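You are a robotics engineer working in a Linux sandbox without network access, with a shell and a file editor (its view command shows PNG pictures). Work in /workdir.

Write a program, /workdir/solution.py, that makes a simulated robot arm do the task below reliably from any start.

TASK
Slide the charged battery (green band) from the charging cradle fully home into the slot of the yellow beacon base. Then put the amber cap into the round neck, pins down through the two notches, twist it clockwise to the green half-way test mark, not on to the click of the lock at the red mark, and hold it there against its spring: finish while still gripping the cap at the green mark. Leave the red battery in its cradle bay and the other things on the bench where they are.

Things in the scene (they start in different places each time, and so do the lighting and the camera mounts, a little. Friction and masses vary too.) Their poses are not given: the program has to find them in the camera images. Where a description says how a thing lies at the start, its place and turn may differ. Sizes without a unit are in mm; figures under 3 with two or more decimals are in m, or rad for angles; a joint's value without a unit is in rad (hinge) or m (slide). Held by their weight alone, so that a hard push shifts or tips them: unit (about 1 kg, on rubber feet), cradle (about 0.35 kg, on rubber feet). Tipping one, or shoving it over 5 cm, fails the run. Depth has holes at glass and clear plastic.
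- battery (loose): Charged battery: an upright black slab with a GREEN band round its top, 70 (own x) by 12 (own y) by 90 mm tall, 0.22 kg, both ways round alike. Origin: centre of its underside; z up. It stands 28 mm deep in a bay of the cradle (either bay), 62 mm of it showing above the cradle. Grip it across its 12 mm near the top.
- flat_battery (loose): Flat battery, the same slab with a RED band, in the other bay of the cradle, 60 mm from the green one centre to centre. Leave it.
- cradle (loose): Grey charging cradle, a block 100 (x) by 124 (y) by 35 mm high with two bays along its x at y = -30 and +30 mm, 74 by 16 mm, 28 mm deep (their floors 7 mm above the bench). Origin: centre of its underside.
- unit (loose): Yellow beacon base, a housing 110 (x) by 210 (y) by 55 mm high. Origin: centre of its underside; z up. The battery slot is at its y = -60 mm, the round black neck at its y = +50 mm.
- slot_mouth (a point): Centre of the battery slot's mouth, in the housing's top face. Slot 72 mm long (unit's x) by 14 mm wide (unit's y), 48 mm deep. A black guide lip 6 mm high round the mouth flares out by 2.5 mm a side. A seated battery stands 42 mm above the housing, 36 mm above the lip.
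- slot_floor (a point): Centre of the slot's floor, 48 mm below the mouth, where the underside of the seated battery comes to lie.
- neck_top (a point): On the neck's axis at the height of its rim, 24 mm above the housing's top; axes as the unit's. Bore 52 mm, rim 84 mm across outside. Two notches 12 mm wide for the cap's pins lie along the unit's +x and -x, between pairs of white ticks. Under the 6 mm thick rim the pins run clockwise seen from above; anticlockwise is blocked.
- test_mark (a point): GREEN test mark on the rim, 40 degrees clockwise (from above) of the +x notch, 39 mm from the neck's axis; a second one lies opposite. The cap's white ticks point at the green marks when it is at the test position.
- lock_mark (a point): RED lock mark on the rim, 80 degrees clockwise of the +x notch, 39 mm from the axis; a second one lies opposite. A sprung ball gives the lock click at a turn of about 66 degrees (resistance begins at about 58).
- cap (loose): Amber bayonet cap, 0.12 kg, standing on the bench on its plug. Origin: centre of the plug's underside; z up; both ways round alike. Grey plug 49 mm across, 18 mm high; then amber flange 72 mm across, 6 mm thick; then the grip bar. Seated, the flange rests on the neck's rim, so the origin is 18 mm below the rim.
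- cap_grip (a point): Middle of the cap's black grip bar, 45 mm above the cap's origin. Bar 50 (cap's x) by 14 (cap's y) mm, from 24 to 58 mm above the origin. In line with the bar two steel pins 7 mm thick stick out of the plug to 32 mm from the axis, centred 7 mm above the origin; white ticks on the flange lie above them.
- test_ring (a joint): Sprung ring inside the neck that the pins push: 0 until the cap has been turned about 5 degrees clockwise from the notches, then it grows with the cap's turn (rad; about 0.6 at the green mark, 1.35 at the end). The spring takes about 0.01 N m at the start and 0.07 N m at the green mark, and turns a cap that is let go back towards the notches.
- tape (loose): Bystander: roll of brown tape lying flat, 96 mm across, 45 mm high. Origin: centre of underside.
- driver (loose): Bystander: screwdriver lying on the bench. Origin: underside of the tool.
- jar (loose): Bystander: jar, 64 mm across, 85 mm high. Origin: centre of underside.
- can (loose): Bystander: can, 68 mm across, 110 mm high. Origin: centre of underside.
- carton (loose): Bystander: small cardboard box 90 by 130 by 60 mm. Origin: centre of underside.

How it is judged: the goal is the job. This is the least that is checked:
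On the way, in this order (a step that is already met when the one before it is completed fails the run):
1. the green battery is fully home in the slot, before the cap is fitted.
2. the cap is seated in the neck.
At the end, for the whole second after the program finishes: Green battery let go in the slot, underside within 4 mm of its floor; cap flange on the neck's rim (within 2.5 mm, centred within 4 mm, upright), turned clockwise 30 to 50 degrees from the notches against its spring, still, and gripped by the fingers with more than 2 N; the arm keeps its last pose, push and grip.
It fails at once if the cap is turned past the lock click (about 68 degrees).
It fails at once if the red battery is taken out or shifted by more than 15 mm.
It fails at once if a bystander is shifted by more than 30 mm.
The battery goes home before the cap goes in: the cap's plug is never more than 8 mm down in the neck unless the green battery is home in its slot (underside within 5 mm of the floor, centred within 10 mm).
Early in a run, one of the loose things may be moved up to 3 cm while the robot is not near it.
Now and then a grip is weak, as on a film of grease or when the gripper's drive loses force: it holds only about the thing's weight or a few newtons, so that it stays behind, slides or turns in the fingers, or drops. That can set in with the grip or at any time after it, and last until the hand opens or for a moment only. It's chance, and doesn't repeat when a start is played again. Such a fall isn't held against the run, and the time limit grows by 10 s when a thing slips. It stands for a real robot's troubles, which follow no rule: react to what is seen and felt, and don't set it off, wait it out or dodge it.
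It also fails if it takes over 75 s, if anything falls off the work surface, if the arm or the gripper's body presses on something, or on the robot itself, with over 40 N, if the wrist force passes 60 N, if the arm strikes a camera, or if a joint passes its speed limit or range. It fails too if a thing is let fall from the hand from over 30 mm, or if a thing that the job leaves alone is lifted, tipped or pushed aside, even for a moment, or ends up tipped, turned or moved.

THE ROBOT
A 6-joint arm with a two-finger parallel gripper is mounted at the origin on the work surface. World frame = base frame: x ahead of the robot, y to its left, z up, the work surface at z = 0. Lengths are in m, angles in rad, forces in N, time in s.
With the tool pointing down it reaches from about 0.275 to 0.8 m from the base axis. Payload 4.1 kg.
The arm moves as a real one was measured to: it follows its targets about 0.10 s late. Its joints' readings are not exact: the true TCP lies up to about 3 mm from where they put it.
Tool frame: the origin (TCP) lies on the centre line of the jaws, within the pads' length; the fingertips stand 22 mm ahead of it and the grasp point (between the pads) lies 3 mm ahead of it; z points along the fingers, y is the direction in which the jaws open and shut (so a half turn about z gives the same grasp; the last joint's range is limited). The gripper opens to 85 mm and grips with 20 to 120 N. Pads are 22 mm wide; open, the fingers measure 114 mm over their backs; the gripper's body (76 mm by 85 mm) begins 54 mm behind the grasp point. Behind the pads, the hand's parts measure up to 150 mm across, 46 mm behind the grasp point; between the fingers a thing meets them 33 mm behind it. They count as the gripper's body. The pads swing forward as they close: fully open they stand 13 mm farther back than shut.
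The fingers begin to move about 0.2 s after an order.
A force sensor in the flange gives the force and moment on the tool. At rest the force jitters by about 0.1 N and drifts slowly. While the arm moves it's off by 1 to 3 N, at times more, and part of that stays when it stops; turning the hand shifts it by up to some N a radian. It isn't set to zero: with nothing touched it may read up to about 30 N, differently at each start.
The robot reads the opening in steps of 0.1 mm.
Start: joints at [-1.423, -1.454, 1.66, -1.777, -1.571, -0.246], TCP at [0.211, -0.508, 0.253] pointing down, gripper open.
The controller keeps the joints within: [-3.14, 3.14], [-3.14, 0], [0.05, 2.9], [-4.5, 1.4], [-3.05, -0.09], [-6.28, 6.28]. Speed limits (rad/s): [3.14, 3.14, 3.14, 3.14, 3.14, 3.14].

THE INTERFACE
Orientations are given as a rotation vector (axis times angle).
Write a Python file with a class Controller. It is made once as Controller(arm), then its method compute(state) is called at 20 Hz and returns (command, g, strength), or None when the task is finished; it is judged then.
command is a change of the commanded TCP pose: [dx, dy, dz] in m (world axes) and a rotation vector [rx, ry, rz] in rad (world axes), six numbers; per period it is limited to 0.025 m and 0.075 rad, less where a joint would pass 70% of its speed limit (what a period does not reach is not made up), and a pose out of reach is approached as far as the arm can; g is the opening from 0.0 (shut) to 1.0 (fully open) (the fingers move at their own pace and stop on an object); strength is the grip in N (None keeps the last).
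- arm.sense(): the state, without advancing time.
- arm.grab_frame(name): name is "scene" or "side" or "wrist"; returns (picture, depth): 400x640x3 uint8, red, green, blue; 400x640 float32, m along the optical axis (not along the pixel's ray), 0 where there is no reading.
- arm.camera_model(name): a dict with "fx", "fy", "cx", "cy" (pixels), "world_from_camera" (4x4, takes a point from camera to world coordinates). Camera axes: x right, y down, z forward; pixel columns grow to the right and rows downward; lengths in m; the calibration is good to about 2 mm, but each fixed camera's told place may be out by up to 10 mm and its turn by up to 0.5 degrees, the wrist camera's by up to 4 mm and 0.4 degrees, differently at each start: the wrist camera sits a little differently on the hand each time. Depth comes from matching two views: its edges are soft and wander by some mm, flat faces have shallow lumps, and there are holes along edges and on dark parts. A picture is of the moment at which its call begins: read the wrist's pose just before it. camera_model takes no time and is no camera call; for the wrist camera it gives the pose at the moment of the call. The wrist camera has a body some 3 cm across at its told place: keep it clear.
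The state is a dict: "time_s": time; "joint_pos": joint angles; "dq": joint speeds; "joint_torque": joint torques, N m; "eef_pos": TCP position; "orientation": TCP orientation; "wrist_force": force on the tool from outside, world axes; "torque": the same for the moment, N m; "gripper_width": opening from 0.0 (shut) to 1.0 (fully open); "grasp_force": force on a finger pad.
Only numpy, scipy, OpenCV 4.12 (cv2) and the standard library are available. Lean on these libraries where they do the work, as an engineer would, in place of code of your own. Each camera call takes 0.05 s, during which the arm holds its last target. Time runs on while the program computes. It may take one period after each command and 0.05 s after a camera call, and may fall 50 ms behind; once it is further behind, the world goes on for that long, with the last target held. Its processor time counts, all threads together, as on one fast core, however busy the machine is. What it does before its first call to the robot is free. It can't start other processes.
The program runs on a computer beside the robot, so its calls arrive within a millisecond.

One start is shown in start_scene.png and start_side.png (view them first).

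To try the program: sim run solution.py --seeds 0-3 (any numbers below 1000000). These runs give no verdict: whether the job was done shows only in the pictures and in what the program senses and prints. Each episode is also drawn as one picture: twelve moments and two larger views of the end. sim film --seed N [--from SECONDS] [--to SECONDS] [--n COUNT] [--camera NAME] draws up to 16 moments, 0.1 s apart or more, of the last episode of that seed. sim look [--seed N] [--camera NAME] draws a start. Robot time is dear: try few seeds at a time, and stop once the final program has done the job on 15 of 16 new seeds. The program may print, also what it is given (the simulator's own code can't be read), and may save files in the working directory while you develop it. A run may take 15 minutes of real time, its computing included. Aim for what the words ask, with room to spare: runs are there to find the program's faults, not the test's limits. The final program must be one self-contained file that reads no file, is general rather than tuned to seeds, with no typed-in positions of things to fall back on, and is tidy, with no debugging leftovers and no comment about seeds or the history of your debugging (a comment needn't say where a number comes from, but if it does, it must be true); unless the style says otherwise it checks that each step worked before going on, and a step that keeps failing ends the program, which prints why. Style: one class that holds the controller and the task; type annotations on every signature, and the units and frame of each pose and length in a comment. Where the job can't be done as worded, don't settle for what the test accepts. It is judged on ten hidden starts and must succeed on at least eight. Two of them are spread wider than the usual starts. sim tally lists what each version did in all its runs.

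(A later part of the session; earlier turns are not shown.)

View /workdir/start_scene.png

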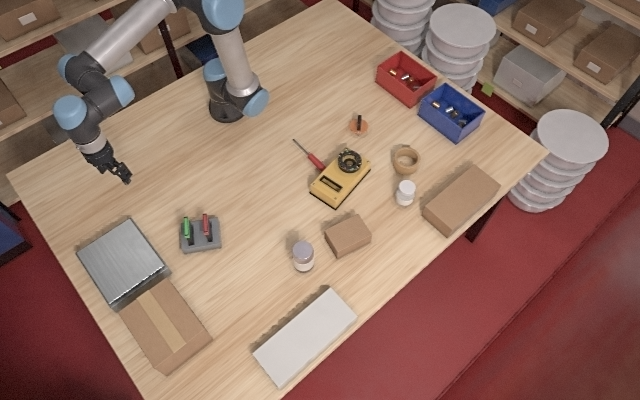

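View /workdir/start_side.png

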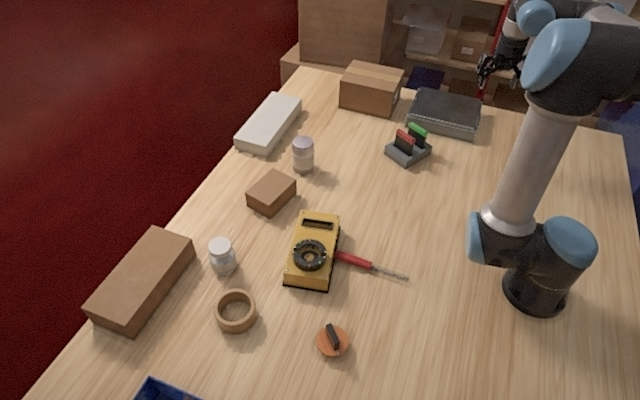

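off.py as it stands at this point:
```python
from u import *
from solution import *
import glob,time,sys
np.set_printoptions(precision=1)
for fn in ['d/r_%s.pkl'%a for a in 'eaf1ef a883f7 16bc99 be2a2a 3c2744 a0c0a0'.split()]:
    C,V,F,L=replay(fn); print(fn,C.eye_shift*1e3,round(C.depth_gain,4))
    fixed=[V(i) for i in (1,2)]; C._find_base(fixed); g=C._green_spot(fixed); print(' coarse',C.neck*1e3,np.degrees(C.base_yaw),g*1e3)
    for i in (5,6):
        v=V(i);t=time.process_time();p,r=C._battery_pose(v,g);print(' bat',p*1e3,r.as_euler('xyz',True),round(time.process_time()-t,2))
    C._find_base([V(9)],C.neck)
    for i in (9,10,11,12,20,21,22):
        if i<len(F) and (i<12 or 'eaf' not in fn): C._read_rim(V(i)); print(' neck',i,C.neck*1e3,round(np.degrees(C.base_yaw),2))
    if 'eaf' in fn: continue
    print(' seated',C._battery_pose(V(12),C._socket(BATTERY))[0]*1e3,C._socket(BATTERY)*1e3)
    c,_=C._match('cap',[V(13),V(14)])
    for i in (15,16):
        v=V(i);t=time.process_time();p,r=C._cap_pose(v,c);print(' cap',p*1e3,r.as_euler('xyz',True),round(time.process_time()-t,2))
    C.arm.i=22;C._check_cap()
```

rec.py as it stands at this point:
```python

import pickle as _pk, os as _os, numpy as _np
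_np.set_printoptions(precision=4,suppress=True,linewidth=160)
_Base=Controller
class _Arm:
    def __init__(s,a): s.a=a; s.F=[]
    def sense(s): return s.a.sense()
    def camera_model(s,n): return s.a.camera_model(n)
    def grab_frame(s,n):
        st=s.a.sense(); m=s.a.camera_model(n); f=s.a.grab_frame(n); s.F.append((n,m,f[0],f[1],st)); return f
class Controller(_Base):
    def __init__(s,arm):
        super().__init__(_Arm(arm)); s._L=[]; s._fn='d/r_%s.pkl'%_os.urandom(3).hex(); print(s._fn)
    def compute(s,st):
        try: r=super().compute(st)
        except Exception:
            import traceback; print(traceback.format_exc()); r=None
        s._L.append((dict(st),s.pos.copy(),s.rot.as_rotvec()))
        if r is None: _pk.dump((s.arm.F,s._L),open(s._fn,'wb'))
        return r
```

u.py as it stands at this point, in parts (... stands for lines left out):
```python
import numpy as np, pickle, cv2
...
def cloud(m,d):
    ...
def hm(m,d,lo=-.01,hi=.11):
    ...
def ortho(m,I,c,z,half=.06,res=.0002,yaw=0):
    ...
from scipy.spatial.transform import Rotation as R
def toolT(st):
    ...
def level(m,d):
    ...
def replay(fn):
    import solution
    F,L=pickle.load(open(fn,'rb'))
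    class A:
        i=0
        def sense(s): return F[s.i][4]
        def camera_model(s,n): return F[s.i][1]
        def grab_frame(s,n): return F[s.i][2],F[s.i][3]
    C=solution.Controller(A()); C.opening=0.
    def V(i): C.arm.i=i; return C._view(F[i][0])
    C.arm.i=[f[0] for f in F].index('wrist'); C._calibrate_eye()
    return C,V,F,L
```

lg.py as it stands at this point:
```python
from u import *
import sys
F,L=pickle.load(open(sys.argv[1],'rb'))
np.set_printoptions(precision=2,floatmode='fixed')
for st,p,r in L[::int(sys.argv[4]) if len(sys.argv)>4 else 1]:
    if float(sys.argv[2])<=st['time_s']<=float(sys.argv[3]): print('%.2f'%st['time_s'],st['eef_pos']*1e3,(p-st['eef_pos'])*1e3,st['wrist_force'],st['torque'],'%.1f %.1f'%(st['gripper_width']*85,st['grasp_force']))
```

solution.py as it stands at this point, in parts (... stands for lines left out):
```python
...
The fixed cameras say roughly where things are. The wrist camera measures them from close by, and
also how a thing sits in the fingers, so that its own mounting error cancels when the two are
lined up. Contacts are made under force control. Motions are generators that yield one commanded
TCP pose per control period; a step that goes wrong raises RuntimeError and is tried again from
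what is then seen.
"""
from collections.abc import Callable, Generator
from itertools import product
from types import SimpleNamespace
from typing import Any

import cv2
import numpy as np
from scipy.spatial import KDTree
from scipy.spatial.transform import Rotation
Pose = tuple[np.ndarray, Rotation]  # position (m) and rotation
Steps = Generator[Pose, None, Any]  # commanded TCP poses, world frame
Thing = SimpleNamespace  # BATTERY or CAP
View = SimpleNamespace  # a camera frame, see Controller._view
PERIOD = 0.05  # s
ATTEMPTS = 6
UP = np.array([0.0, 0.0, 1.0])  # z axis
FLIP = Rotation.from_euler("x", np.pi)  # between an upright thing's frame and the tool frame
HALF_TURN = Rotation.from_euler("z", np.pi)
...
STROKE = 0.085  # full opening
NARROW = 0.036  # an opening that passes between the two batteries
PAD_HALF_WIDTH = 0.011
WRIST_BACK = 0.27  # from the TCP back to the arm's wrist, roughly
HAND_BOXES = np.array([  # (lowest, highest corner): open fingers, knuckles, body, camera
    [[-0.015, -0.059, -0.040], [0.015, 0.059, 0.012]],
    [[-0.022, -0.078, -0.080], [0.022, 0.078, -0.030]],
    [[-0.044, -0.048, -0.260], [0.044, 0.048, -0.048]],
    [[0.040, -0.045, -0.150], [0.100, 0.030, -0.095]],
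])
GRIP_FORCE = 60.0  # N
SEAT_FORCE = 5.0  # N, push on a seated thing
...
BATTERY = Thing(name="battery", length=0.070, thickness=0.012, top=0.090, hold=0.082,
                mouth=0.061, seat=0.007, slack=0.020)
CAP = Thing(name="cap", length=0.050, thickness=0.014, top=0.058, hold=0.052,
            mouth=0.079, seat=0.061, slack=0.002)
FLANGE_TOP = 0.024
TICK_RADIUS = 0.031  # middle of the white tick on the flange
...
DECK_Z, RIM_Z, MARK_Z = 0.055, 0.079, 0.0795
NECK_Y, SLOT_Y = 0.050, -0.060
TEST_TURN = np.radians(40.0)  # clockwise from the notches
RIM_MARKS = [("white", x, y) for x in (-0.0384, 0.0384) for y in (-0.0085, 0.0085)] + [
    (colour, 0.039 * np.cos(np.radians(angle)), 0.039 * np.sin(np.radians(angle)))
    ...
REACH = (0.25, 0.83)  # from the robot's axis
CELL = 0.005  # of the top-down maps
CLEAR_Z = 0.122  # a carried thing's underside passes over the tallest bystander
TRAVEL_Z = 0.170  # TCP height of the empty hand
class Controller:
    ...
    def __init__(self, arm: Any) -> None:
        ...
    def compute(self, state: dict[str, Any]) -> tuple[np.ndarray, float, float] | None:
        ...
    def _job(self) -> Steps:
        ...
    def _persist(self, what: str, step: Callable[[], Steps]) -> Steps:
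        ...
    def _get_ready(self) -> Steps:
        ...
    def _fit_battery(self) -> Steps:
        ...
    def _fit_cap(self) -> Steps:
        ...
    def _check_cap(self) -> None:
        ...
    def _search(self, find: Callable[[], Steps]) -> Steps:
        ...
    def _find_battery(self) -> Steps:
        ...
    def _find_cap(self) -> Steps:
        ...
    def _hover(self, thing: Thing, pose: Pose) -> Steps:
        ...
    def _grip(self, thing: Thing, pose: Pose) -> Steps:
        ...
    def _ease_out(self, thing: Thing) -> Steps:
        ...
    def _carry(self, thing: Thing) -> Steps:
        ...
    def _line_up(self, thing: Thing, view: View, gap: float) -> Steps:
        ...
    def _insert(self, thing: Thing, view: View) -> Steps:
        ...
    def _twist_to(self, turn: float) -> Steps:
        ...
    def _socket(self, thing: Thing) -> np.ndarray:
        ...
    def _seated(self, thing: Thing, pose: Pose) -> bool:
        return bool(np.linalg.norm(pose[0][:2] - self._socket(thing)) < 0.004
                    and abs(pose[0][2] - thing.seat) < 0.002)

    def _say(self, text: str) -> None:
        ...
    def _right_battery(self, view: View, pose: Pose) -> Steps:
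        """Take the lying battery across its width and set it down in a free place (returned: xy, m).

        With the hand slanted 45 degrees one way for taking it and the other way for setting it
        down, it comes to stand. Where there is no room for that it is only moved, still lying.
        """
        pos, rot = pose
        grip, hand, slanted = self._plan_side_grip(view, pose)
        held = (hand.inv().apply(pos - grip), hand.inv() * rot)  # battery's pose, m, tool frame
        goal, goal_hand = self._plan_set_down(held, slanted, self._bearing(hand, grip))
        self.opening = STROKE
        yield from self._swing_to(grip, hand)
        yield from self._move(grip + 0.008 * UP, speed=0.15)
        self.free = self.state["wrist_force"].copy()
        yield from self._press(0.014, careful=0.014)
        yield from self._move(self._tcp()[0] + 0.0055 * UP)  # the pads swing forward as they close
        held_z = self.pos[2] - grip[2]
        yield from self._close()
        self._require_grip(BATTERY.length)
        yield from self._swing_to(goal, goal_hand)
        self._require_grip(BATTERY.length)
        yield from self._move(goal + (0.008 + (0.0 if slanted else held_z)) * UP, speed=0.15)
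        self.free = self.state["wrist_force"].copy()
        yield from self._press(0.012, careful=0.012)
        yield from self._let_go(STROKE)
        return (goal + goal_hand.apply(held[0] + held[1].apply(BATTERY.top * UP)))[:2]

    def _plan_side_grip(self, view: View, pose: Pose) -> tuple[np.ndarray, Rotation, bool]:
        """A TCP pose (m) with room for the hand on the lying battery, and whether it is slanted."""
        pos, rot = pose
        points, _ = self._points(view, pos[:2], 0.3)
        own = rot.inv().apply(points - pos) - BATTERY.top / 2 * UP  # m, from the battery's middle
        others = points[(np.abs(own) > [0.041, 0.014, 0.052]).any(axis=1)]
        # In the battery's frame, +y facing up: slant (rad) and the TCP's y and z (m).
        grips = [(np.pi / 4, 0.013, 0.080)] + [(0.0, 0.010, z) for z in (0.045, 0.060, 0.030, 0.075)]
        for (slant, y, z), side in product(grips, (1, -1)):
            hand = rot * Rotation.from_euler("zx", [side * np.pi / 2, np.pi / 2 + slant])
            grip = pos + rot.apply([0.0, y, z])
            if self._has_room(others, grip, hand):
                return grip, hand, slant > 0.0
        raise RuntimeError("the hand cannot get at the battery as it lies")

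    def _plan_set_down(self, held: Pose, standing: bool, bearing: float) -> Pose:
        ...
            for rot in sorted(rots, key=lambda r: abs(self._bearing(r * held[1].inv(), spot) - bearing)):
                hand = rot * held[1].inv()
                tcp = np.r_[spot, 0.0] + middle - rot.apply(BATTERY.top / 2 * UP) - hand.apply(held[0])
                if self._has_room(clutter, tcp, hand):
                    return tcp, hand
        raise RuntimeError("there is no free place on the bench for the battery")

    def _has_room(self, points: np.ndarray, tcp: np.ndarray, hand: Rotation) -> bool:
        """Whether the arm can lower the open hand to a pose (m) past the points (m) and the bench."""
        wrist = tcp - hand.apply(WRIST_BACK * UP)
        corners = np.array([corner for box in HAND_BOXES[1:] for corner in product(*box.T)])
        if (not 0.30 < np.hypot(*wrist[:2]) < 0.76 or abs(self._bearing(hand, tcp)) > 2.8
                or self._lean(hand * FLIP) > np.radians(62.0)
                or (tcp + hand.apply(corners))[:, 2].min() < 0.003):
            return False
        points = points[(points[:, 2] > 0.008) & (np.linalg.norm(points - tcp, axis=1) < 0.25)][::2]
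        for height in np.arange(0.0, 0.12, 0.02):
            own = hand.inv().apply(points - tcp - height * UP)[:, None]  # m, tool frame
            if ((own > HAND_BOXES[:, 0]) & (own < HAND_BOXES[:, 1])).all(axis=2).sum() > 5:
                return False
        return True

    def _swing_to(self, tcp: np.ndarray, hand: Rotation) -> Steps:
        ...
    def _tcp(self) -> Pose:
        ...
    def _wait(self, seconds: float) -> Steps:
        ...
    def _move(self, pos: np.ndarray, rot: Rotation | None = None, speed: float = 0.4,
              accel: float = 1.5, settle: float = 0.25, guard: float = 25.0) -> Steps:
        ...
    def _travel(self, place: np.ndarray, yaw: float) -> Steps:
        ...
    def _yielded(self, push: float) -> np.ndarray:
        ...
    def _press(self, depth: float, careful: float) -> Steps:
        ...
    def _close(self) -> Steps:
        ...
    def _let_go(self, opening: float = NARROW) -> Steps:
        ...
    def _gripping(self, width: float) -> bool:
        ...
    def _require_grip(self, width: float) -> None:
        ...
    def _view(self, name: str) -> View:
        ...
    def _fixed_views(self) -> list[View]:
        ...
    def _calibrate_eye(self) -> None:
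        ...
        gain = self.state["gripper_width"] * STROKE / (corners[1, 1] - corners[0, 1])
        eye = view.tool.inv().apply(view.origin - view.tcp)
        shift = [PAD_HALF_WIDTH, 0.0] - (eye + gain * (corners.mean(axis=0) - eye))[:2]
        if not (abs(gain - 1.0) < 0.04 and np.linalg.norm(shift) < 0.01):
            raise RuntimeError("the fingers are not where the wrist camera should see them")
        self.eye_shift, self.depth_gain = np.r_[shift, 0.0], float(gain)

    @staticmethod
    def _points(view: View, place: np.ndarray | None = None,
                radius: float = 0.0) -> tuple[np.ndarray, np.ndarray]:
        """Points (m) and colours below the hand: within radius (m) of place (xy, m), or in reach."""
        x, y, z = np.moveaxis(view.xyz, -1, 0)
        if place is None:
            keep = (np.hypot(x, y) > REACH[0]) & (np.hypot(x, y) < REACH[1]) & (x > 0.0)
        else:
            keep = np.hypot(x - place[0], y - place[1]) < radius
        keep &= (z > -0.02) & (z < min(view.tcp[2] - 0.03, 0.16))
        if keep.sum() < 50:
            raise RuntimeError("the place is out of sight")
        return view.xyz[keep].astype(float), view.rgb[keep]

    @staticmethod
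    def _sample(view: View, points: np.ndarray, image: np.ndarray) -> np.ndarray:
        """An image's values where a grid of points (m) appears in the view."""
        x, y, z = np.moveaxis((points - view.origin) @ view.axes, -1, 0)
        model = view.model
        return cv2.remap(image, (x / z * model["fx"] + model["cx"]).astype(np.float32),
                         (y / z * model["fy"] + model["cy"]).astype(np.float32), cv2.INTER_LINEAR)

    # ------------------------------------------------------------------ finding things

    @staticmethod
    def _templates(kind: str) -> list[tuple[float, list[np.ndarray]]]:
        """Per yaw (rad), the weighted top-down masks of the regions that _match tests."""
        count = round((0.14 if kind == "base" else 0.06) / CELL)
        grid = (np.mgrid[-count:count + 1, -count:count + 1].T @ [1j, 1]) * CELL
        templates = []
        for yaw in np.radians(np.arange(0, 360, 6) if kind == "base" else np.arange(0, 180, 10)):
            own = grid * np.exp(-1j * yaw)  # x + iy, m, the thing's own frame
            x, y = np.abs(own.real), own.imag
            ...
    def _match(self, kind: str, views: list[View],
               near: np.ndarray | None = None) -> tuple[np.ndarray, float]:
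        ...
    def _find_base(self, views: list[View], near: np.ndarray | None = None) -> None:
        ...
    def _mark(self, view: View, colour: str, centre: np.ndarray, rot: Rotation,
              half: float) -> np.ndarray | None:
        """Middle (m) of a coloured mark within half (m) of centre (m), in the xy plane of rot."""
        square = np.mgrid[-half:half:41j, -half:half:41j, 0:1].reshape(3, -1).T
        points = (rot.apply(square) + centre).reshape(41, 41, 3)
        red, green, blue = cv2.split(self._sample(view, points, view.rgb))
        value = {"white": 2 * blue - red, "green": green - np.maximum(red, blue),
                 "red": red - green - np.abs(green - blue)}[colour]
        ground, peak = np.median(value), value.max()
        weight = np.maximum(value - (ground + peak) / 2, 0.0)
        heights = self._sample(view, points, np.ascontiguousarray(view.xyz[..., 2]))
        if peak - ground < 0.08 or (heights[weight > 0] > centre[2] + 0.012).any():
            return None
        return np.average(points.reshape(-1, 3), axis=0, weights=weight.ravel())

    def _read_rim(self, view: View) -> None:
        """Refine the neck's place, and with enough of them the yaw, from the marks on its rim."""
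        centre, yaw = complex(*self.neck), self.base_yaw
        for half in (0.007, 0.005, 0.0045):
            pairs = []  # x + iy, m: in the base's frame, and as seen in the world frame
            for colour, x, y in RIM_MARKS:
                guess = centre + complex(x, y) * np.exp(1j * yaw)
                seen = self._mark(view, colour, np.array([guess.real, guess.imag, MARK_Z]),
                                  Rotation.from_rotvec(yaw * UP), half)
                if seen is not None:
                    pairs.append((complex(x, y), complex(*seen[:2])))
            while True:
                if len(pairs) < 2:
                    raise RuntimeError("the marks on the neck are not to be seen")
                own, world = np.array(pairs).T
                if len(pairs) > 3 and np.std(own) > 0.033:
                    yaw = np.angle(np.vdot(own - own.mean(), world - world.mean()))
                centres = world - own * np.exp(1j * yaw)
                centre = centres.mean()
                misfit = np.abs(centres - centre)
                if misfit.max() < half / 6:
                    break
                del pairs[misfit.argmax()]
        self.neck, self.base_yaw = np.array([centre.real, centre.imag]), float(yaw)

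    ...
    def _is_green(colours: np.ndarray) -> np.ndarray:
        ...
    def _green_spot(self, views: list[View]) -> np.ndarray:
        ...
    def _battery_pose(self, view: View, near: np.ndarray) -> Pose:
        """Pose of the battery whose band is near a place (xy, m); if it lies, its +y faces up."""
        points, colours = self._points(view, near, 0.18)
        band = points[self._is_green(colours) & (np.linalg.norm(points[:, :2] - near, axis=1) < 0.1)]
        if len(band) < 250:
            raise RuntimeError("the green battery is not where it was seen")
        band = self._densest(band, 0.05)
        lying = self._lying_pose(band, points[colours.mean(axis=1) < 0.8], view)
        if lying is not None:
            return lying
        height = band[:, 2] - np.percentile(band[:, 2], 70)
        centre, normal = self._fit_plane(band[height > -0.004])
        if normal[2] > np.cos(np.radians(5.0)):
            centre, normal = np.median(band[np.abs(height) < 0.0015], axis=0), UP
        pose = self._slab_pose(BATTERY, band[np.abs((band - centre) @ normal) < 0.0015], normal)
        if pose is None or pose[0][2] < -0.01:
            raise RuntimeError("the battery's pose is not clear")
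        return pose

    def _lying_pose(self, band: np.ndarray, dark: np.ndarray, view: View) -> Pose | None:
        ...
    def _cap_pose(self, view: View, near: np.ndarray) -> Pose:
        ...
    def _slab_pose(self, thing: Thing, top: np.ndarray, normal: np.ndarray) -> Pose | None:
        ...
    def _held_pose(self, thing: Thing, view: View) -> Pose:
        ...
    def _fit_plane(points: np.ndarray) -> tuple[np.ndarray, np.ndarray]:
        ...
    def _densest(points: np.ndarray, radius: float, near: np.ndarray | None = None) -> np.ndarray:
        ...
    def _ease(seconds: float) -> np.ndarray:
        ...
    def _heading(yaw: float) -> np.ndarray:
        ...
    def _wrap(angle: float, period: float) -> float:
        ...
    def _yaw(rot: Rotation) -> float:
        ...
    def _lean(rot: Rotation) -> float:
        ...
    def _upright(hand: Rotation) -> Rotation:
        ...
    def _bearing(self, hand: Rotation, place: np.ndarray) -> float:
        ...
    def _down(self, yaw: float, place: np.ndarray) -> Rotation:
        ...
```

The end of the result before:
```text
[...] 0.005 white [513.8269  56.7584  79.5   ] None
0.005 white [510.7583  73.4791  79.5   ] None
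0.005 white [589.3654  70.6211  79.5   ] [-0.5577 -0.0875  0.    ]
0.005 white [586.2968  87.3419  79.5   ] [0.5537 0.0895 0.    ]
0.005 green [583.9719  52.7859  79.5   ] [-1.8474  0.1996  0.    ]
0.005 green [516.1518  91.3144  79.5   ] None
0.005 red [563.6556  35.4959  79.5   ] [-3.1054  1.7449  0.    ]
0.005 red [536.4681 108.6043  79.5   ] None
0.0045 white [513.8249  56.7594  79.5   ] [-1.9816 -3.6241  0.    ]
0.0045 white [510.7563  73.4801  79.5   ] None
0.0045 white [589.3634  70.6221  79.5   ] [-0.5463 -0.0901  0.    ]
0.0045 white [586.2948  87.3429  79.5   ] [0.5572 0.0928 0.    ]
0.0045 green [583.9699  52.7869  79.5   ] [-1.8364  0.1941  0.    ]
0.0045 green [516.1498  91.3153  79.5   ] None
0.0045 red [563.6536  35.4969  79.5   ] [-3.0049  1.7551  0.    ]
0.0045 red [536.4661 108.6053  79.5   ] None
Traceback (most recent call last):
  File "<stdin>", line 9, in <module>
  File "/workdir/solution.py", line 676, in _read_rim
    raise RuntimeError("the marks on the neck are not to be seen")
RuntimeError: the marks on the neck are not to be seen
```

```bash
cd /workdir; python3 - <<'E'
s=open('solution.py').read()
a=s.index("            while True:\n                if len(pairs) < 2"); b=s.index("        self.neck, self.base_yaw = np.array([centre.real")
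s=s[:a]+'''            own, world = self._agreeing(np.array(pairs).reshape(-1, 2), yaw, half / 4).T
            if len(own) < 3:
                raise RuntimeError("the marks on the neck are not to be seen")
            if np.std(own) > 0.033:
                yaw = np.angle(np.vdot(own - own.mean(), world - world.mean()))
            centre = np.mean(world - own * np.exp(1j * yaw))
'''+s[b:]
s=s.replace('''    @staticmethod
    def _is_green(''','''    @staticmethod
    def _agreeing(pairs: np.ndarray, yaw: float, tolerance: float) -> np.ndarray:
        """The most (own, seen) pairs that one pose near yaw (rad) fits to within tolerance (m)."""
        best = pairs[:0]
        for first, second in combinations(pairs, 2):
            turn = np.exp(1j * np.angle((second[1] - first[1]) / (second[0] - first[0])))
            misfit = np.abs((pairs[:, 0] - first[0]) * turn - (pairs[:, 1] - first[1]))
            fitting = pairs[misfit < tolerance]
            if abs(np.angle(turn * np.exp(-1j * yaw))) < 0.2 and len(fitting) > len(best):
                best = fitting
        return best

    @staticmethod
    def _is_green(''').replace("import product","import combinations, product")
s=s.replace("""        if peak - ground < 0.08 or (heights[weight > 0] > centre[2] + 0.012).any():
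            return None
""","""        hidden = (heights[weight > 0] > centre[2] + 0.012).any()
        if peak - ground < 0.08 or hidden or np.mean(heights[weight > 0] > centre[2] + 0.004) > 0.5:
            return None
""")
s=s.replace("band[height > -0.004])\n        if normal[2] > np.cos(np.radians(5.0))","band[height > -0.003])\n        if normal[2] > np.cos(np.radians(10.0))")
open('solution.py','w').write(s)
E
python3 off.py
```

```text
d/r_eaf1ef.pkl [1.9 2.8 0. ] 1.0077
 coarse [663.   50.8] 348.0 [ 497.1 -282.8]
 bat [ 498.1 -284.5    7.9] [   0.     0.  -171.5] 0.02
 bat [ 499.3 -283.5    7.8] [   0.     0.  -171.5] 0.02
 neck 9 [655.1  53.7] -12.18
 neck 10 [655.2  53.7] -12.21
 neck 11 [655.3  53.8] -12.18
d/r_a883f7.pkl [ 2.5 -0.7  0. ] 0.999
 coarse [552.4  91.8] 6.000000000000001 [ 388.7 -420. ]
 bat [ 388.4 -414.3    7.4] [   0.     0.  -178.6] 0.02
 bat [ 391.  -413.5    7.5] [  0.   0. 180.] 0.02
 neck 9 [549.6  74.2] 6.55
 neck 10 [549.8  74. ] 6.55
 neck 11 [549.9  74.1] 6.59
 neck 12 [549.7  74.1] 6.57
 neck 20 [549.5  74.5] 6.57
 neck 21 [549.6  74.6] 6.57
 neck 22 [549.6  74.6] 6.57
 seated [564.2 -34.8   7.6] [562.2 -34.7]
 cap [537.  395.3  -0.2] [   0.     0.  -144.6] 0.02
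 cap [536.8 395.4  -0.2] [   0.     0.  -144.6] 0.06
[ 27.0 s] done: cap turned 40.1 deg, +0.2 mm from its seat, 0.1 mm off centre, gripped with 60 N
d/r_16bc99.pkl [-2.3  0.6  0. ] 0.9884
 coarse [557.3 122.5] 6.000000000000001 [ 521.1 -439.6]
 bat [ 521.  -447.1    7.2] [  0.    0.  172.3] 0.02
 bat [ 521.2 -446.9    7.2] [  0.    0.  172.8] 0.03
 neck 9 [577.5 118.5] 6.31
 neck 10 [577.8 118.6] 6.39
 neck 11 [578.  118.4] 6.39
 neck 12 [577.7 118.5] 6.39
 neck 20 [577.  119.5] 6.39
 neck 21 [577.2 119.5] 6.39
 neck 22 [577.3 119.5] 6.39
 seated [590.6  10.5   7.2] [589.5  10.2]
 cap [384.7 238.1  -0.6] [  0.   0. 103.] 0.02
 cap [384.7 238.8  -0.6] [  0.    0.  103.6] 0.06
[ 29.1 s] done: cap turned 39.5 deg, -0.4 mm from its seat, 0.8 mm off centre, gripped with 61 N
d/r_be2a2a.pkl [-0.7 -1.5  0. ] 0.9913
 coarse [602.8 182.6] 354.0 [ 493.4 -244.2]
 bat [ 494.8 -245.6    7.4] [  0.    0.  177.5] 0.02
 bat [ 495.  -245.4    7.4] [  0.   0. 178.] 0.02
 neck 9 [600.1 189.7] -8.44
 neck 10 [600.2 189.8] -8.43
 neck 11 [600.4 189.7] -8.47
 neck 12 [600.1 189.7] -8.43
 neck 20 [599.9 190.4] -8.43
 neck 21 [600.  190.4] -8.43
 neck 22 [600.1 190.5] -8.43
 seated [584.   81.7   7.4] [583.9  81.7]
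 cap [502.  329.8  -0.6] [  0.    0.  -98.6] 0.02
 cap [501.8 330.   -0.5] [  0.   0. -98.] 0.06
[ 27.7 s] done: cap turned 39.7 deg, -0.1 mm from its seat, 0.4 mm off centre, gripped with 61 N
d/r_3c2744.pkl [ 1.1 -0.5  0. ] 0.9947
 coarse [487.2  72.7] 12.000000000000002 [ 596.3 -212. ]
 bat [ 598.  -209.2    7.4] [   0.    0. -165.] 0.02
 bat [ 598.4 -208.3    7.3] [   0.     0.  -165.1] 0.03
 neck 9 [486.5  78.7] 12.11
 neck 10 [486.7  78.7] 12.11
 neck 11 [487.   78.6] 12.13
 neck 12 [486.6  78.7] 12.12
 neck 20 [486.3  79.3] 12.12
 neck 21 [486.3  79.5] 12.12
 neck 22 [486.4  79.2] 12.12
 seated [511.3 -27.5   7.3] [509.5 -28.3]
 cap [368.5 227.7  -0.5] [   0.    0. -121.] 0.02
 cap [369.1 227.6  -0.5] [   0.     0.  -119.4] 0.05
[ 26.3 s] done: cap turned 40.2 deg, -0.0 mm from its seat, 0.3 mm off centre, gripped with 60 N
d/r_a0c0a0.pkl [-1.3  4.1  0. ] 1.004
 coarse [523.   34.2] 342.0 [ 507.5 -364.9]
 bat [ 515.2 -361.8    7.6] [  0.    0.  154.7] 0.02
 bat [ 515.7 -361.7    7.6] [  0.    0.  154.3] 0.03
 neck 9 [510.5  12.4] -15.94
 neck 10 [510.7  12.1] -15.94
 neck 11 [510.9  12.1] -15.94
 neck 12 [510.6  12.2] -15.94
 neck 20 [510.5  12.6] -15.94
 neck 21 [510.6  12.7] -15.94
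 neck 22 [510.7  12.7] -15.94
 seated [482.5 -94.1   7.6] [480.4 -93. ]
 cap [486.5 331.1  -0.4] [  0.   0. 135.] 0.02
 cap [486.7 331.5  -0.3] [  0.   0. 137.] 0.05
[ 27.2 s] done: cap turned 38.2 deg, -0.0 mm from its seat, 1.1 mm off centre, gripped with 61 N
```

```bash
cd /workdir; sed -i 's/self._socket(thing)) < 0.004$/self._socket(thing)) < 0.006/' solution.py
cat > inj.py <<'E'

_B2=Controller
class Controller(_B2):
    _t0=None;_done=False
    def compute(s,st):
        r=super().compute(st)
        if r is None or s._done: return r
        w=st['gripper_width']*85; t=st['time_s']
        if s._t0 is None and s.opening==0 and abs(w-_W)<.6 and st['eef_pos'][2]>_Z:
            s._t0=t+_np.random.default_rng(int.from_bytes(_os.urandom(2))).uniform(*_D)
        if s._t0 is not None and t>s._t0:
            if t>s._t0+.3: s._done=True; print('INJECTED drop at',round(s._t0,2),st['eef_pos'])
            return r[0],.25,r[2]
        return r
E
mk(){ (cat solution.py rec.py; echo "_W,_Z,_D=$1"; cat inj.py) > $2; }
cat solution.py rec.py > dev.py; sim run dev.py --seeds 10
mk "11.1,.19,(.4,.7)" devb.py; sim run devb.py --seeds 16-17
```

```text
seed 10: ran (28.87 s, 1.12 s of it while the program computed)
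  peaks (forces smoothed over 0.04 s; joint_speed as a share of its limit): {'wrist_N': 6.38, 'joint_speed': 0.37}
  printed:
    d/r_9fb02b.pkl
    [ 14.1 s] battery home: +0.9 mm from the floor
    [ 27.5 s] done: cap turned 39.7 deg, +0.6 mm from its seat, 0.3 mm off centre, gripped with 61 N
seed 10 drawn, picture: /workdir/pics/film_11_10.png
1 run
seed 16: stopped at 43.08 s: the program stopped with an error, or used up its computing time (43.08 s, 1.43 s of it while the program computed)
  peaks (forces smoothed over 0.04 s; joint_speed as a share of its limit): {'wrist_N': 3.1, 'joint_speed': 0.42}
  printed:
    Traceback (most recent call last):
      File "/workdir/devb.py", line 905, in compute
        r=super().compute(st)
      File "/workdir/devb.py", line 897, in compute
        if r is None: _pk.dump((s.arm.F,s._L),open(s._fn,'wb'))
                      ~~~~~~~~^^^^^^^^^^^^^^^^^^^^^^^^^^^^^^^^^
    OSError: [Errno 27] File too large
    d/r_b1bcf7.pkl
    INJECTED drop at 7.72 [ 0.624  -0.0914  0.204 ]
    [  8.7 s] fitting the battery: it has slipped out of the fingers
    [ 10.1 s] the battery has fallen over
    [ 10.1 s] the hand cannot get at the battery as it lies; looking again
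    [ 16.2 s] the battery has fallen over
    [ 16.2 s] fitting the battery: the hand cannot get at the battery as it lies
    [ 16.8 s] the battery has fallen over
    [ 16.8 s] the hand cannot get at the battery as it lies; looking again
    [ 22.9 s] the battery has fallen over
    [ 22.9 s] fitting the battery: the hand cannot get at the battery as it lies
    [ 23.5 s] the battery has fallen over
    [ 23.5 s] the hand cannot get at the battery as it lies; looking again
    [ 29.6 s] the battery has fallen over
    [ 29.6 s] fitting the battery: the hand cannot get at the battery as it lies
    [ 30.2 s] the battery has fallen over
    [ 30.2 s] the hand cannot get at the battery as it lies; looking again
    [ 36.3 s] the battery has fallen over
    [ 36.3 s] fitting the battery: the hand cannot get at the battery as it lies
    [ 36.9 s] the battery has fallen over
    [ 36.9 s] the hand cannot get at the battery as it lies; looking again
    [ 43.0 s] the battery has fallen over
    [ 43.0 s] fitting the battery: the hand cannot get at the battery as it lies
    [ 43.0 s] stopped: fitting the battery failed 6 times
seed 17: stopped at 35.53 s: the program stopped with an error, or used up its computing time (35.53 s, 1.23 s of it while the program computed)
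  peaks (forces smoothed over 0.04 s; joint_speed as a share of its limit): {'wrist_N': 3.41, 'joint_speed': 0.35}
  printed:
    Traceback (most recent call last):
      File "/workdir/devb.py", line 905, in compute
        r=super().compute(st)
      File "/workdir/devb.py", line 897, in compute
        if r is None: _pk.dump((s.arm.F,s._L),open(s._fn,'wb'))
                      ~~~~~~~~^^^^^^^^^^^^^^^^^^^^^^^^^^^^^^^^^
    OSError: [Errno 27] File too large
    d/r_77d9d9.pkl
    INJECTED drop at 6.83 [ 0.5457 -0.2034  0.2041]
    [  7.9 s] fitting the battery: it has slipped out of the fingers
    [  9.3 s] the battery has fallen over
    [  9.3 s] the hand cannot get at the battery as it lies; looking again
    [ 14.1 s] the battery has fallen over
    [ 14.1 s] fitting the battery: the hand cannot get at the battery as it lies
    [ 14.7 s] the battery has fallen over
    [ 14.7 s] the hand cannot get at the battery as it lies; looking again
    [ 19.5 s] the battery has fallen over
    [ 19.5 s] fitting the battery: the hand cannot get at the battery as it lies
    [ 20.0 s] the battery has fallen over
    [ 20.0 s] the hand cannot get at the battery as it lies; looking again
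    [ 24.9 s] the battery has fallen over
    [ 24.9 s] fitting the battery: the hand cannot get at the battery as it lies
    [ 25.3 s] the battery has fallen over
    [ 25.3 s] the hand cannot get at the battery as it lies; looking again
    [ 30.1 s] the battery has fallen over
    [ 30.1 s] fitting the battery: the hand cannot get at the battery as it lies
    [ 30.7 s] the battery has fallen over
    [ 30.7 s] the hand cannot get at the battery as it lies; looking again
    [ 35.5 s] the battery has fallen over
    [ 35.5 s] fitting the battery: the hand cannot get at the battery as it lies
    [ 35.5 s] stopped: fitting the battery failed 6 times
seed 16 drawn, picture: /workdir/pics/film_13_16.png
seed 17 drawn, picture: /workdir/pics/film_13_17.png
2 run
```

View /workdir/pics/film_13_16.png

View /workdir/pics/film_13_17.png

```bash
cd /workdir; ls -la d; df -h . | tail -1
```

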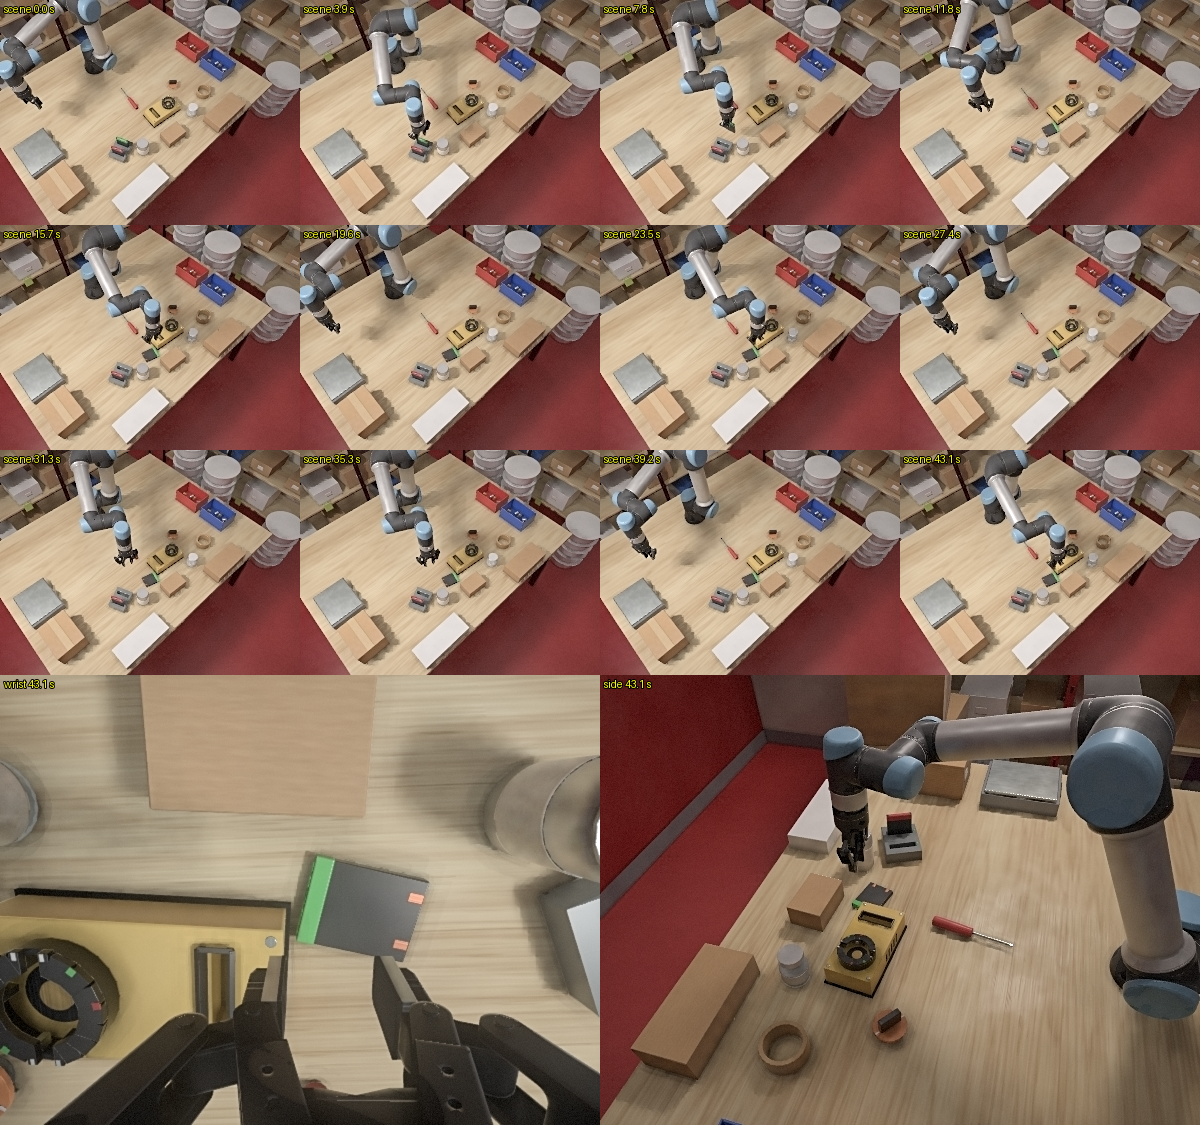

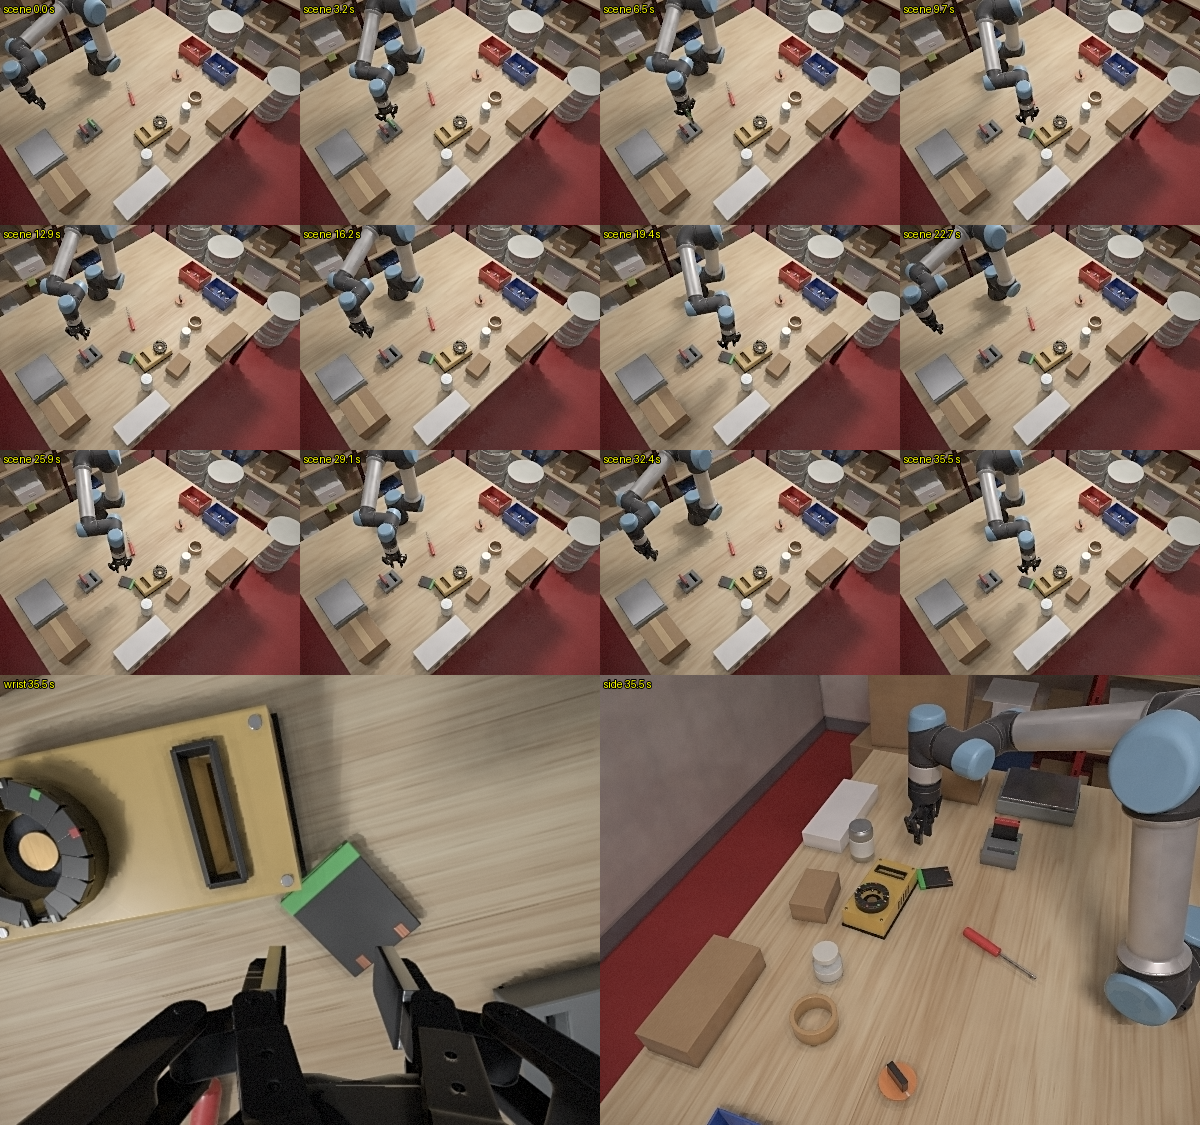

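```text
total 492804
drwxr-xr-x 2 agent agent     4096 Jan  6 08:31 .
drwxr-xr-x 4 agent agent     4096 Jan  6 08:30 ..
-rw-r--r-- 1 agent agent  5377163 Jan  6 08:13 p0_0.pkl
-rw-r--r-- 1 agent agent 25419272 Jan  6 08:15 p1.pkl
-rw-r--r-- 1 agent agent 38010499 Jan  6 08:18 r002.pkl
-rw-r--r-- 1 agent agent 41555173 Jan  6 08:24 r_16bc99.pkl
-rw-r--r-- 1 agent agent 41531344 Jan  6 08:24 r_3c2744.pkl
-rw-r--r-- 1 agent agent 67108864 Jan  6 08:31 r_77d9d9.pkl
-rw-r--r-- 1 agent agent 45129184 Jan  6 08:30 r_9fb02b.pkl
-rw-r--r-- 1 agent agent 41532566 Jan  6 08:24 r_a0c0a0.pkl
-rw-r--r-- 1 agent agent 41539287 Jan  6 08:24 r_a883f7.pkl
-rw-r--r-- 1 agent agent 67108864 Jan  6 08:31 r_b1bcf7.pkl
-rw-r--r-- 1 agent agent 41547841 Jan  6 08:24 r_be2a2a.pkl
-rw-r--r-- 1 agent agent 48747196 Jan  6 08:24 r_eaf1ef.pkl
/dev/vda        252G  2.8G   79G   4% /
```

```bash
cd /workdir; python3 - <<'E'
import pickle,io,numpy as np
for n in ('77d9d9','b1bcf7'):
    U=pickle._Unpickler(open('d/r_%s.pkl'%n,'rb'))
    try: U.load()
    except Exception as e: pass
    F=[v for v in U.memo.values() if isinstance(v,tuple) and len(v)==5 and isinstance(v[0],str) and v[0] in('wrist','side','scene')]
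    print(len(F),[(f[0],round(f[4]['time_s'],1)) for f in F[:18]])
    pickle.dump((F[:20],[]),open('d/r_%s.pkl'%n,'wb'))
s=open('rec.py').read()
s=s.replace("_pk.dump((s.arm.F,s._L),open(s._fn,'wb'))","\n            for k in range(0,len(s.arm.F),30): _pk.dump((s.arm.F[k:k+30],s._L),open(s._fn+(str(k//30) if k else ''),'wb'))")
open('rec.py','w').write(s)
s=open('u.py').read()
s=s.replace("    F,L=pickle.load(open(fn,'rb'))\n    class A","    F,L=load(fn)\n    class A")+'''
def load(fn):
    import glob
    F=[]
    for f in sorted(glob.glob(fn+'*')): a,L=pickle.load(open(f,'rb')); F+=a
    return F,L
'''
open('u.py','w').write(s)
E
sed -i "s/pickle.load(open(sys.argv\[1\],'rb'))/load(sys.argv[1])/" show.py lg.py
python3 - <<'E'
from u import *
from solution import *
for n in ('77d9d9','b1bcf7'):
    C,V,F,L=replay('d/r_%s.pkl'%n)
    v=V(12); g=C._green_spot([V(10),V(11)]); pos,rot=C._battery_pose(v,g); print(g,pos,rot.as_matrix())
    points,_=C._points(v,pos[:2],.3); own=rot.inv().apply(points-pos)-.045*UP; others=points[(abs(own)>[.041,.014,.052]).any(1)]; others=others[others[:,2]>.008]
    for sl,y,z in [(np.pi/4,.013,.08),(0,.01,.045),(0,.01,.03),(0,.01,.015)]:
      for side in (1,-1):
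        hand=rot*R.from_euler('zx',[side*np.pi/2,np.pi/2+sl]);grip=pos+rot.apply([0,y,z]); o=hand.inv().apply(others-grip)[:,None]
        print(sl,z,side,((o>HAND_BOXES[:,0])&(o<HAND_BOXES[:,1])).all(2).sum(0),C._bearing(hand,grip),C._has_room(others,grip,hand),C._has_room(others[:0],grip,hand))
E
```

```text
37 [('wrist', 0.1), ('side', 0.1), ('scene', 0.1), ('side', 0.9), ('scene', 1.0), ('wrist', 2.4), ('wrist', 3.7), ('wrist', 5.1), ('wrist', 5.5), ('wrist', 6.3), ('side', 8.4), ('scene', 8.5), ('wrist', 9.3), ('side', 11.7), ('scene', 11.8), ('wrist', 14.1), ('side', 14.2), ('scene', 14.3)]
37 [('wrist', 0.1), ('side', 0.1), ('scene', 0.1), ('side', 0.9), ('scene', 1.0), ('wrist', 3.3), ('wrist', 4.7), ('wrist', 6.1), ('wrist', 6.5), ('wrist', 7.3), ('side', 9.2), ('scene', 9.2), ('wrist', 10.1), ('side', 13.2), ('scene', 13.2), ('wrist', 16.2), ('side', 16.4), ('scene', 16.4)]
[ 0.5867 -0.1643] [ 0.5172 -0.2068  0.0062] [[-0.478   0.0035  0.8784]
 [ 0.8784  0.0003  0.478 ]
 [ 0.0014  1.     -0.0032]]
0.7853981633974483 0.08 1 [ 226 5523 9584 8363] 0.7782894842512382 False True
0.7853981633974483 0.08 -1 [ 226 5523 9584    7] -2.3633031693385558 False True
0 0.045 1 [  3  14 107  39] 0.819570078127914 False True
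0 0.045 -1 [  3  14 107   4] -2.3220225754618795 False True
0 0.03 1 [ 27  18 100  54] 0.8385827816967582 False True
0 0.03 -1 [ 27  18 100   8] -2.3030098718930354 False True
0 0.015 1 [48 15 83 79] 0.8582682777681612 False True
0 0.015 -1 [48 15 83  8] -2.2833243758216324 False True
[ 0.6815 -0.0292] [ 0.6515 -0.1072  0.006 ] [[-0.9676  0.0009  0.2526]
 [ 0.2526 -0.0013  0.9676]
 [ 0.0012  1.      0.001 ]]
0.7853981633974483 0.08 1 [ 250 5309 3622 2769] 1.3602039912656156 False True
0.7853981633974483 0.08 -1 [ 250 5309 3622   27] -1.7813886623241781 False True
0 0.045 1 [ 4 12 89 49] 1.4111009557083216 False True
0 0.045 -1 [ 4 12 89  9] -1.7304916978814717 False True
0 0.03 1 [48 12 90 49] 1.4334156765318111 False True
0 0.03 -1 [48 12 90  7] -1.7081769770579824 False True
0 0.015 1 [54  5 78 71] 1.4558689133156104 False True
0 0.015 -1 [54  5 78  7] -1.6857237402741825 False True
```

```bash
cd /workdir; python3 - <<'E'
s=open('solution.py').read()
s=s.replace("""        keep &= (z > -0.02) & (z < min(view.tcp[2] - 0.03, 0.16))
""","""        robot = np.uint8(z > min(view.tcp[2] - 0.03, 0.16))  # depth is smeared along its outline
        keep &= (z > -0.02) & (cv2.dilate(robot, np.ones((15, 15), np.uint8)) == 0)
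""")
open('solution.py','w').write(s)
from u import *
from solution import *
import time
for n in ('77d9d9','b1bcf7'):
    C,V,F,L=replay('d/r_%s.pkl'%n)
    fx=[V(10),V(11)]
    v=V(12); g=C._green_spot(fx); pos,rot=C._battery_pose(v,g)
    points,_=C._points(v,pos[:2],.3); own=rot.inv().apply(points-pos)-.045*UP; others=points[(abs(own)>[.041,.014,.052]).any(1)]; others=others[others[:,2]>.008]
    for sl,y,z in [(0,.01,.045),(0,.01,.03),(0,.01,.015)]:
      for side in (1,-1):
        hand=rot*R.from_euler('zx',[side*np.pi/2,np.pi/2+sl]);grip=pos+rot.apply([0,y,z]); o=hand.inv().apply(others-grip)[:,None]
        print(sl,z,side,((o>HAND_BOXES[:,0])&(o<HAND_BOXES[:,1])).all(2).sum(0),C._has_room(others,grip,hand))
    t=time.process_time()
    grip,hand,sl=C._plan_side_grip(v,(pos,rot)); print(grip,sl,time.process_time()-t)
    C._fixed_views=lambda:fx; C.pos=v.tcp
    held=(hand.inv().apply(pos-grip),hand.inv()*rot)
    p,h=C._plan_set_down(held,sl,C._bearing(hand,grip)); print(p,C._bearing(h,p),C._bearing(hand,grip),(h*held[1]).as_matrix(),time.process_time()-t)
    hand=rot*R.from_euler('zx',[np.pi/2,.75*np.pi]);grip=pos+rot.apply([0,.013,.08]);held=(hand.inv().apply(pos-grip),hand.inv()*rot)
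    p,h=C._plan_set_down(held,True,C._bearing(hand,grip)); print(p,C._bearing(h,p),C._bearing(hand,grip),(h*held[1]).as_matrix(),time.process_time()-t)
E
python3 off.py | grep -E "bat|cap|seated" | head -30
```

```text
0 0.045 1 [0 0 0 0] True
0 0.045 -1 [0 0 0 0] True
0 0.03 1 [0 0 0 0] True
0 0.03 -1 [0 0 0 0] True
0 0.015 1 [0 0 0 0] True
0 0.015 -1 [0 0 0 0] True
[ 0.5568 -0.1853  0.0161] False 0.1620187350000002
[0.4651 0.1541 0.016 ] 1.5707963267948966 0.819570078127914 [[-0.9492  0.     -0.3146]
 [-0.3146 -0.      0.9492]
 [-0.      1.      0.    ]] 0.24002098400000005
[0.4593 0.1425 0.08  ] 0.8045144755491926 0.7782894842512382 [[-0.8936 -0.4488  0.    ]
 [ 0.4488 -0.8936  0.    ]
 [-0.      0.      1.    ]] 0.3039674350000001
0 0.045 1 [0 0 0 0] True
0 0.045 -1 [0 0 0 0] True
0 0.03 1 [0 0 0 0] True
0 0.03 -1 [0 0 0 0] True
0 0.015 1 [0 0 0 0] True
0 0.015 -1 [0 0 0 0] True
[ 0.6629 -0.0636  0.016 ] False 0.1730017840000002
[ 0.4237 -0.1791  0.016 ] 1.5707963267948966 1.4111010528534909 [[-0.9211 -0.      0.3894]
 [ 0.3894 -0.      0.9211]
 [ 0.      1.      0.    ]] 0.23796605300000007
[ 0.4186 -0.1911  0.08  ] 1.599049676197021 1.360191760508032 [[-0.9211 -0.3894  0.    ]
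 [ 0.3894 -0.9211  0.    ]
 [ 0.      0.      1.    ]] 0.30313862500000033
 bat [ 498.1 -284.5    7.9] [   0.     0.  -171.5] 0.02
 bat [ 499.3 -283.5    7.8] [   0.     0.  -171.5] 0.02
 bat [ 388.4 -414.3    7.4] [   0.     0.  -178.6] 0.02
 bat [ 391.  -413.5    7.5] [  0.   0. 180.] 0.02
 seated [564.2 -34.8   7.6] [562.2 -34.7]
 cap [537.  395.3  -0.2] [   0.     0.  -144.6] 0.03
 cap [536.8 395.4  -0.2] [   0.     0.  -144.6] 0.05
[ 27.0 s] done: cap turned 40.1 deg, +0.2 mm from its seat, 0.1 mm off centre, gripped with 60 N
 bat [ 521.  -447.1    7.2] [  0.    0.  172.3] 0.02
 bat [ 521.2 -446.9    7.2] [  0.    0.  172.8] 0.03
 seated [590.6  10.5   7.2] [589.5  10.2]
 cap [384.7 238.1  -0.6] [  0.   0. 103.] 0.02
 cap [384.7 238.8  -0.6] [  0.    0.  103.8] 0.05
[ 29.1 s] done: cap turned 39.5 deg, -0.4 mm from its seat, 0.8 mm off centre, gripped with 61 N
 bat [ 494.8 -245.6    7.4] [  0.    0.  177.5] 0.02
 bat [ 495.  -245.4    7.4] [  0.   0. 178.] 0.03
 seated [584.   81.7   7.4] [583.9  81.7]
 cap [502.  329.8  -0.6] [  0.    0.  -98.6] 0.02
 cap [501.8 330.   -0.5] [  0.   0. -98.] 0.06
[ 27.7 s] done: cap turned 39.7 deg, -0.1 mm from its seat, 0.4 mm off centre, gripped with 61 N
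 bat [ 598.  -209.2    7.4] [   0.    0. -165.] 0.02
 bat [ 598.4 -208.3    7.3] [   0.     0.  -165.1] 0.03
 seated [511.3 -27.5   7.3] [509.4 -28.3]
 cap [368.5 227.7  -0.5] [   0.    0. -121.] 0.02
 cap [369.1 227.6  -0.5] [   0.     0.  -119.4] 0.06
[ 26.3 s] done: cap turned 40.2 deg, -0.0 mm from its seat, 0.3 mm off centre, gripped with 60 N
 bat [ 515.2 -361.8    7.6] [  0.    0.  154.7] 0.02
 bat [ 515.7 -361.7    7.6] [  0.    0.  154.3] 0.03
 seated [482.5 -94.1   7.6] [480.4 -93. ]
 cap [486.5 331.1  -0.4] [  0.   0. 135.] 0.02
```

```bash
cd /workdir; python3 - <<'E'
s=open('solution.py').read()
a=s.index("    def _plan_side_grip("); b=s.index("    def _has_room(")
s=s[:a]+'''    def _side_grip(self, points: np.ndarray, pose: Pose, slanted: bool) -> Pose | None:
        """A TCP pose (m) across the lying battery's width that is clear of the points (m)."""
        pos, rot = pose
        own = rot.inv().apply(points - pos) - BATTERY.top / 2 * UP  # m, from the battery's middle
        others = points[(np.abs(own) > [0.041, 0.014, 0.052]).any(axis=1)]
        # In the battery's frame: the hand's turn about x (rad), the TCP's y and choices of z (m).
        pitch, y, stations = ((0.75 * np.pi, 0.013, [0.080]) if slanted
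                              else (0.5 * np.pi, 0.010, [0.045, 0.030, 0.060, 0.015, 0.075]))
        for z in stations:
            grip = pos + rot.apply([0.0, y, z])
            hands = [rot * Rotation.from_euler("zx", [side * np.pi / 2, pitch]) for side in (1, -1)]
            if not slanted:
                hands.sort(key=lambda hand: abs(self._bearing(hand, grip)))
            for hand in hands:
                if self._has_room(others, grip, hand):
                    return grip, hand
        return None

    def _plan_set_down(self, held: Pose, standing: bool, bearing: float) -> Pose:
        """A TCP pose (m) that puts the battery (held: its pose in the tool frame) on free bench.

        It comes to stand, or to lie with room for a slanted grip. The hand's bearing (rad) is
        changed as little as may be.
        """
        points = np.vstack([self._points(view)[0] for view in self._fixed_views()])
        clutter = points[points[:, 2] > 0.018]
        spots = np.array([radius * self._heading(angle) for radius, angle
                          in product(np.arange(0.40, 0.66, 0.03), np.arange(-1.0, 1.01, 0.06))])
        room = KDTree(clutter[:, :2]).query(spots)[0]
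        merit = np.minimum(room, 0.14) - 0.1 * np.linalg.norm(spots - self.pos[:2], axis=1)
        rest = Rotation.identity() if standing else Rotation.from_euler("x", np.pi / 2)
        height = (BATTERY.top if standing else BATTERY.thickness) / 2
        best = np.argsort(-merit)[:20]
        for spot in spots[best[room[best] > 0.08]]:
            hands = [Rotation.from_rotvec(yaw * UP) * rest * held[1].inv()
                     for yaw in np.arange(0.0, 2 * np.pi, np.pi / 6)]
            for hand in sorted(hands, key=lambda hand: abs(self._bearing(hand, spot) - bearing)):
                rot = hand * held[1]
                pos = np.r_[spot, height] - rot.apply(BATTERY.top / 2 * UP)
                tcp = pos - hand.apply(held[0])
                if self._has_room(clutter, tcp, hand) and (
                        standing or self._side_grip(clutter, (pos, rot), True)):
                    return tcp, hand
        raise RuntimeError("there is no free place on the bench for the battery")

'''+s[b:]
s=s.replace("""        grip, hand, slanted = self._plan_side_grip(view, pose)
""","""        points, _ = self._points(view, pos[:2], 0.3)
        slanted = self._side_grip(points, pose, True)
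        chosen = slanted or self._side_grip(points, pose, False)
        if chosen is None:
            raise RuntimeError("the hand cannot get at the battery as it lies")
        grip, hand = chosen
""").replace("self._plan_set_down(held, slanted,","self._plan_set_down(held, bool(slanted),")
open('solution.py','w').write(s)
E
cat > mk.sh <<'E'
(cat solution.py rec.py; echo "_W,_Z,_D=$1"; cat inj.py) > $2
E
sh mk.sh "11.1,.19,(.4,.7)" devb.py; sim run devb.py --seeds 17
```

```text
seed 17: ran (71.68 s, 1.07 s of it while the program computed)
  peaks (forces smoothed over 0.04 s; joint_speed as a share of its limit): {'wrist_N': 29.06, 'joint_speed': 0.41}
  printed:
    d/r_ce0845.pkl
    INJECTED drop at 6.8 [ 0.5458 -0.2035  0.2041]
    [  7.9 s] fitting the battery: it has slipped out of the fingers
    [  9.3 s] the battery has fallen over
    [ 24.3 s] the battery has fallen over
    [ 56.4 s] battery home: +0.5 mm from the floor
    [ 70.2 s] done: cap turned 39.5 deg, +0.1 mm from its seat, 0.5 mm off centre, gripped with 61 N
seed 17 drawn, picture: /workdir/pics/film_14_17.png
1 run
```

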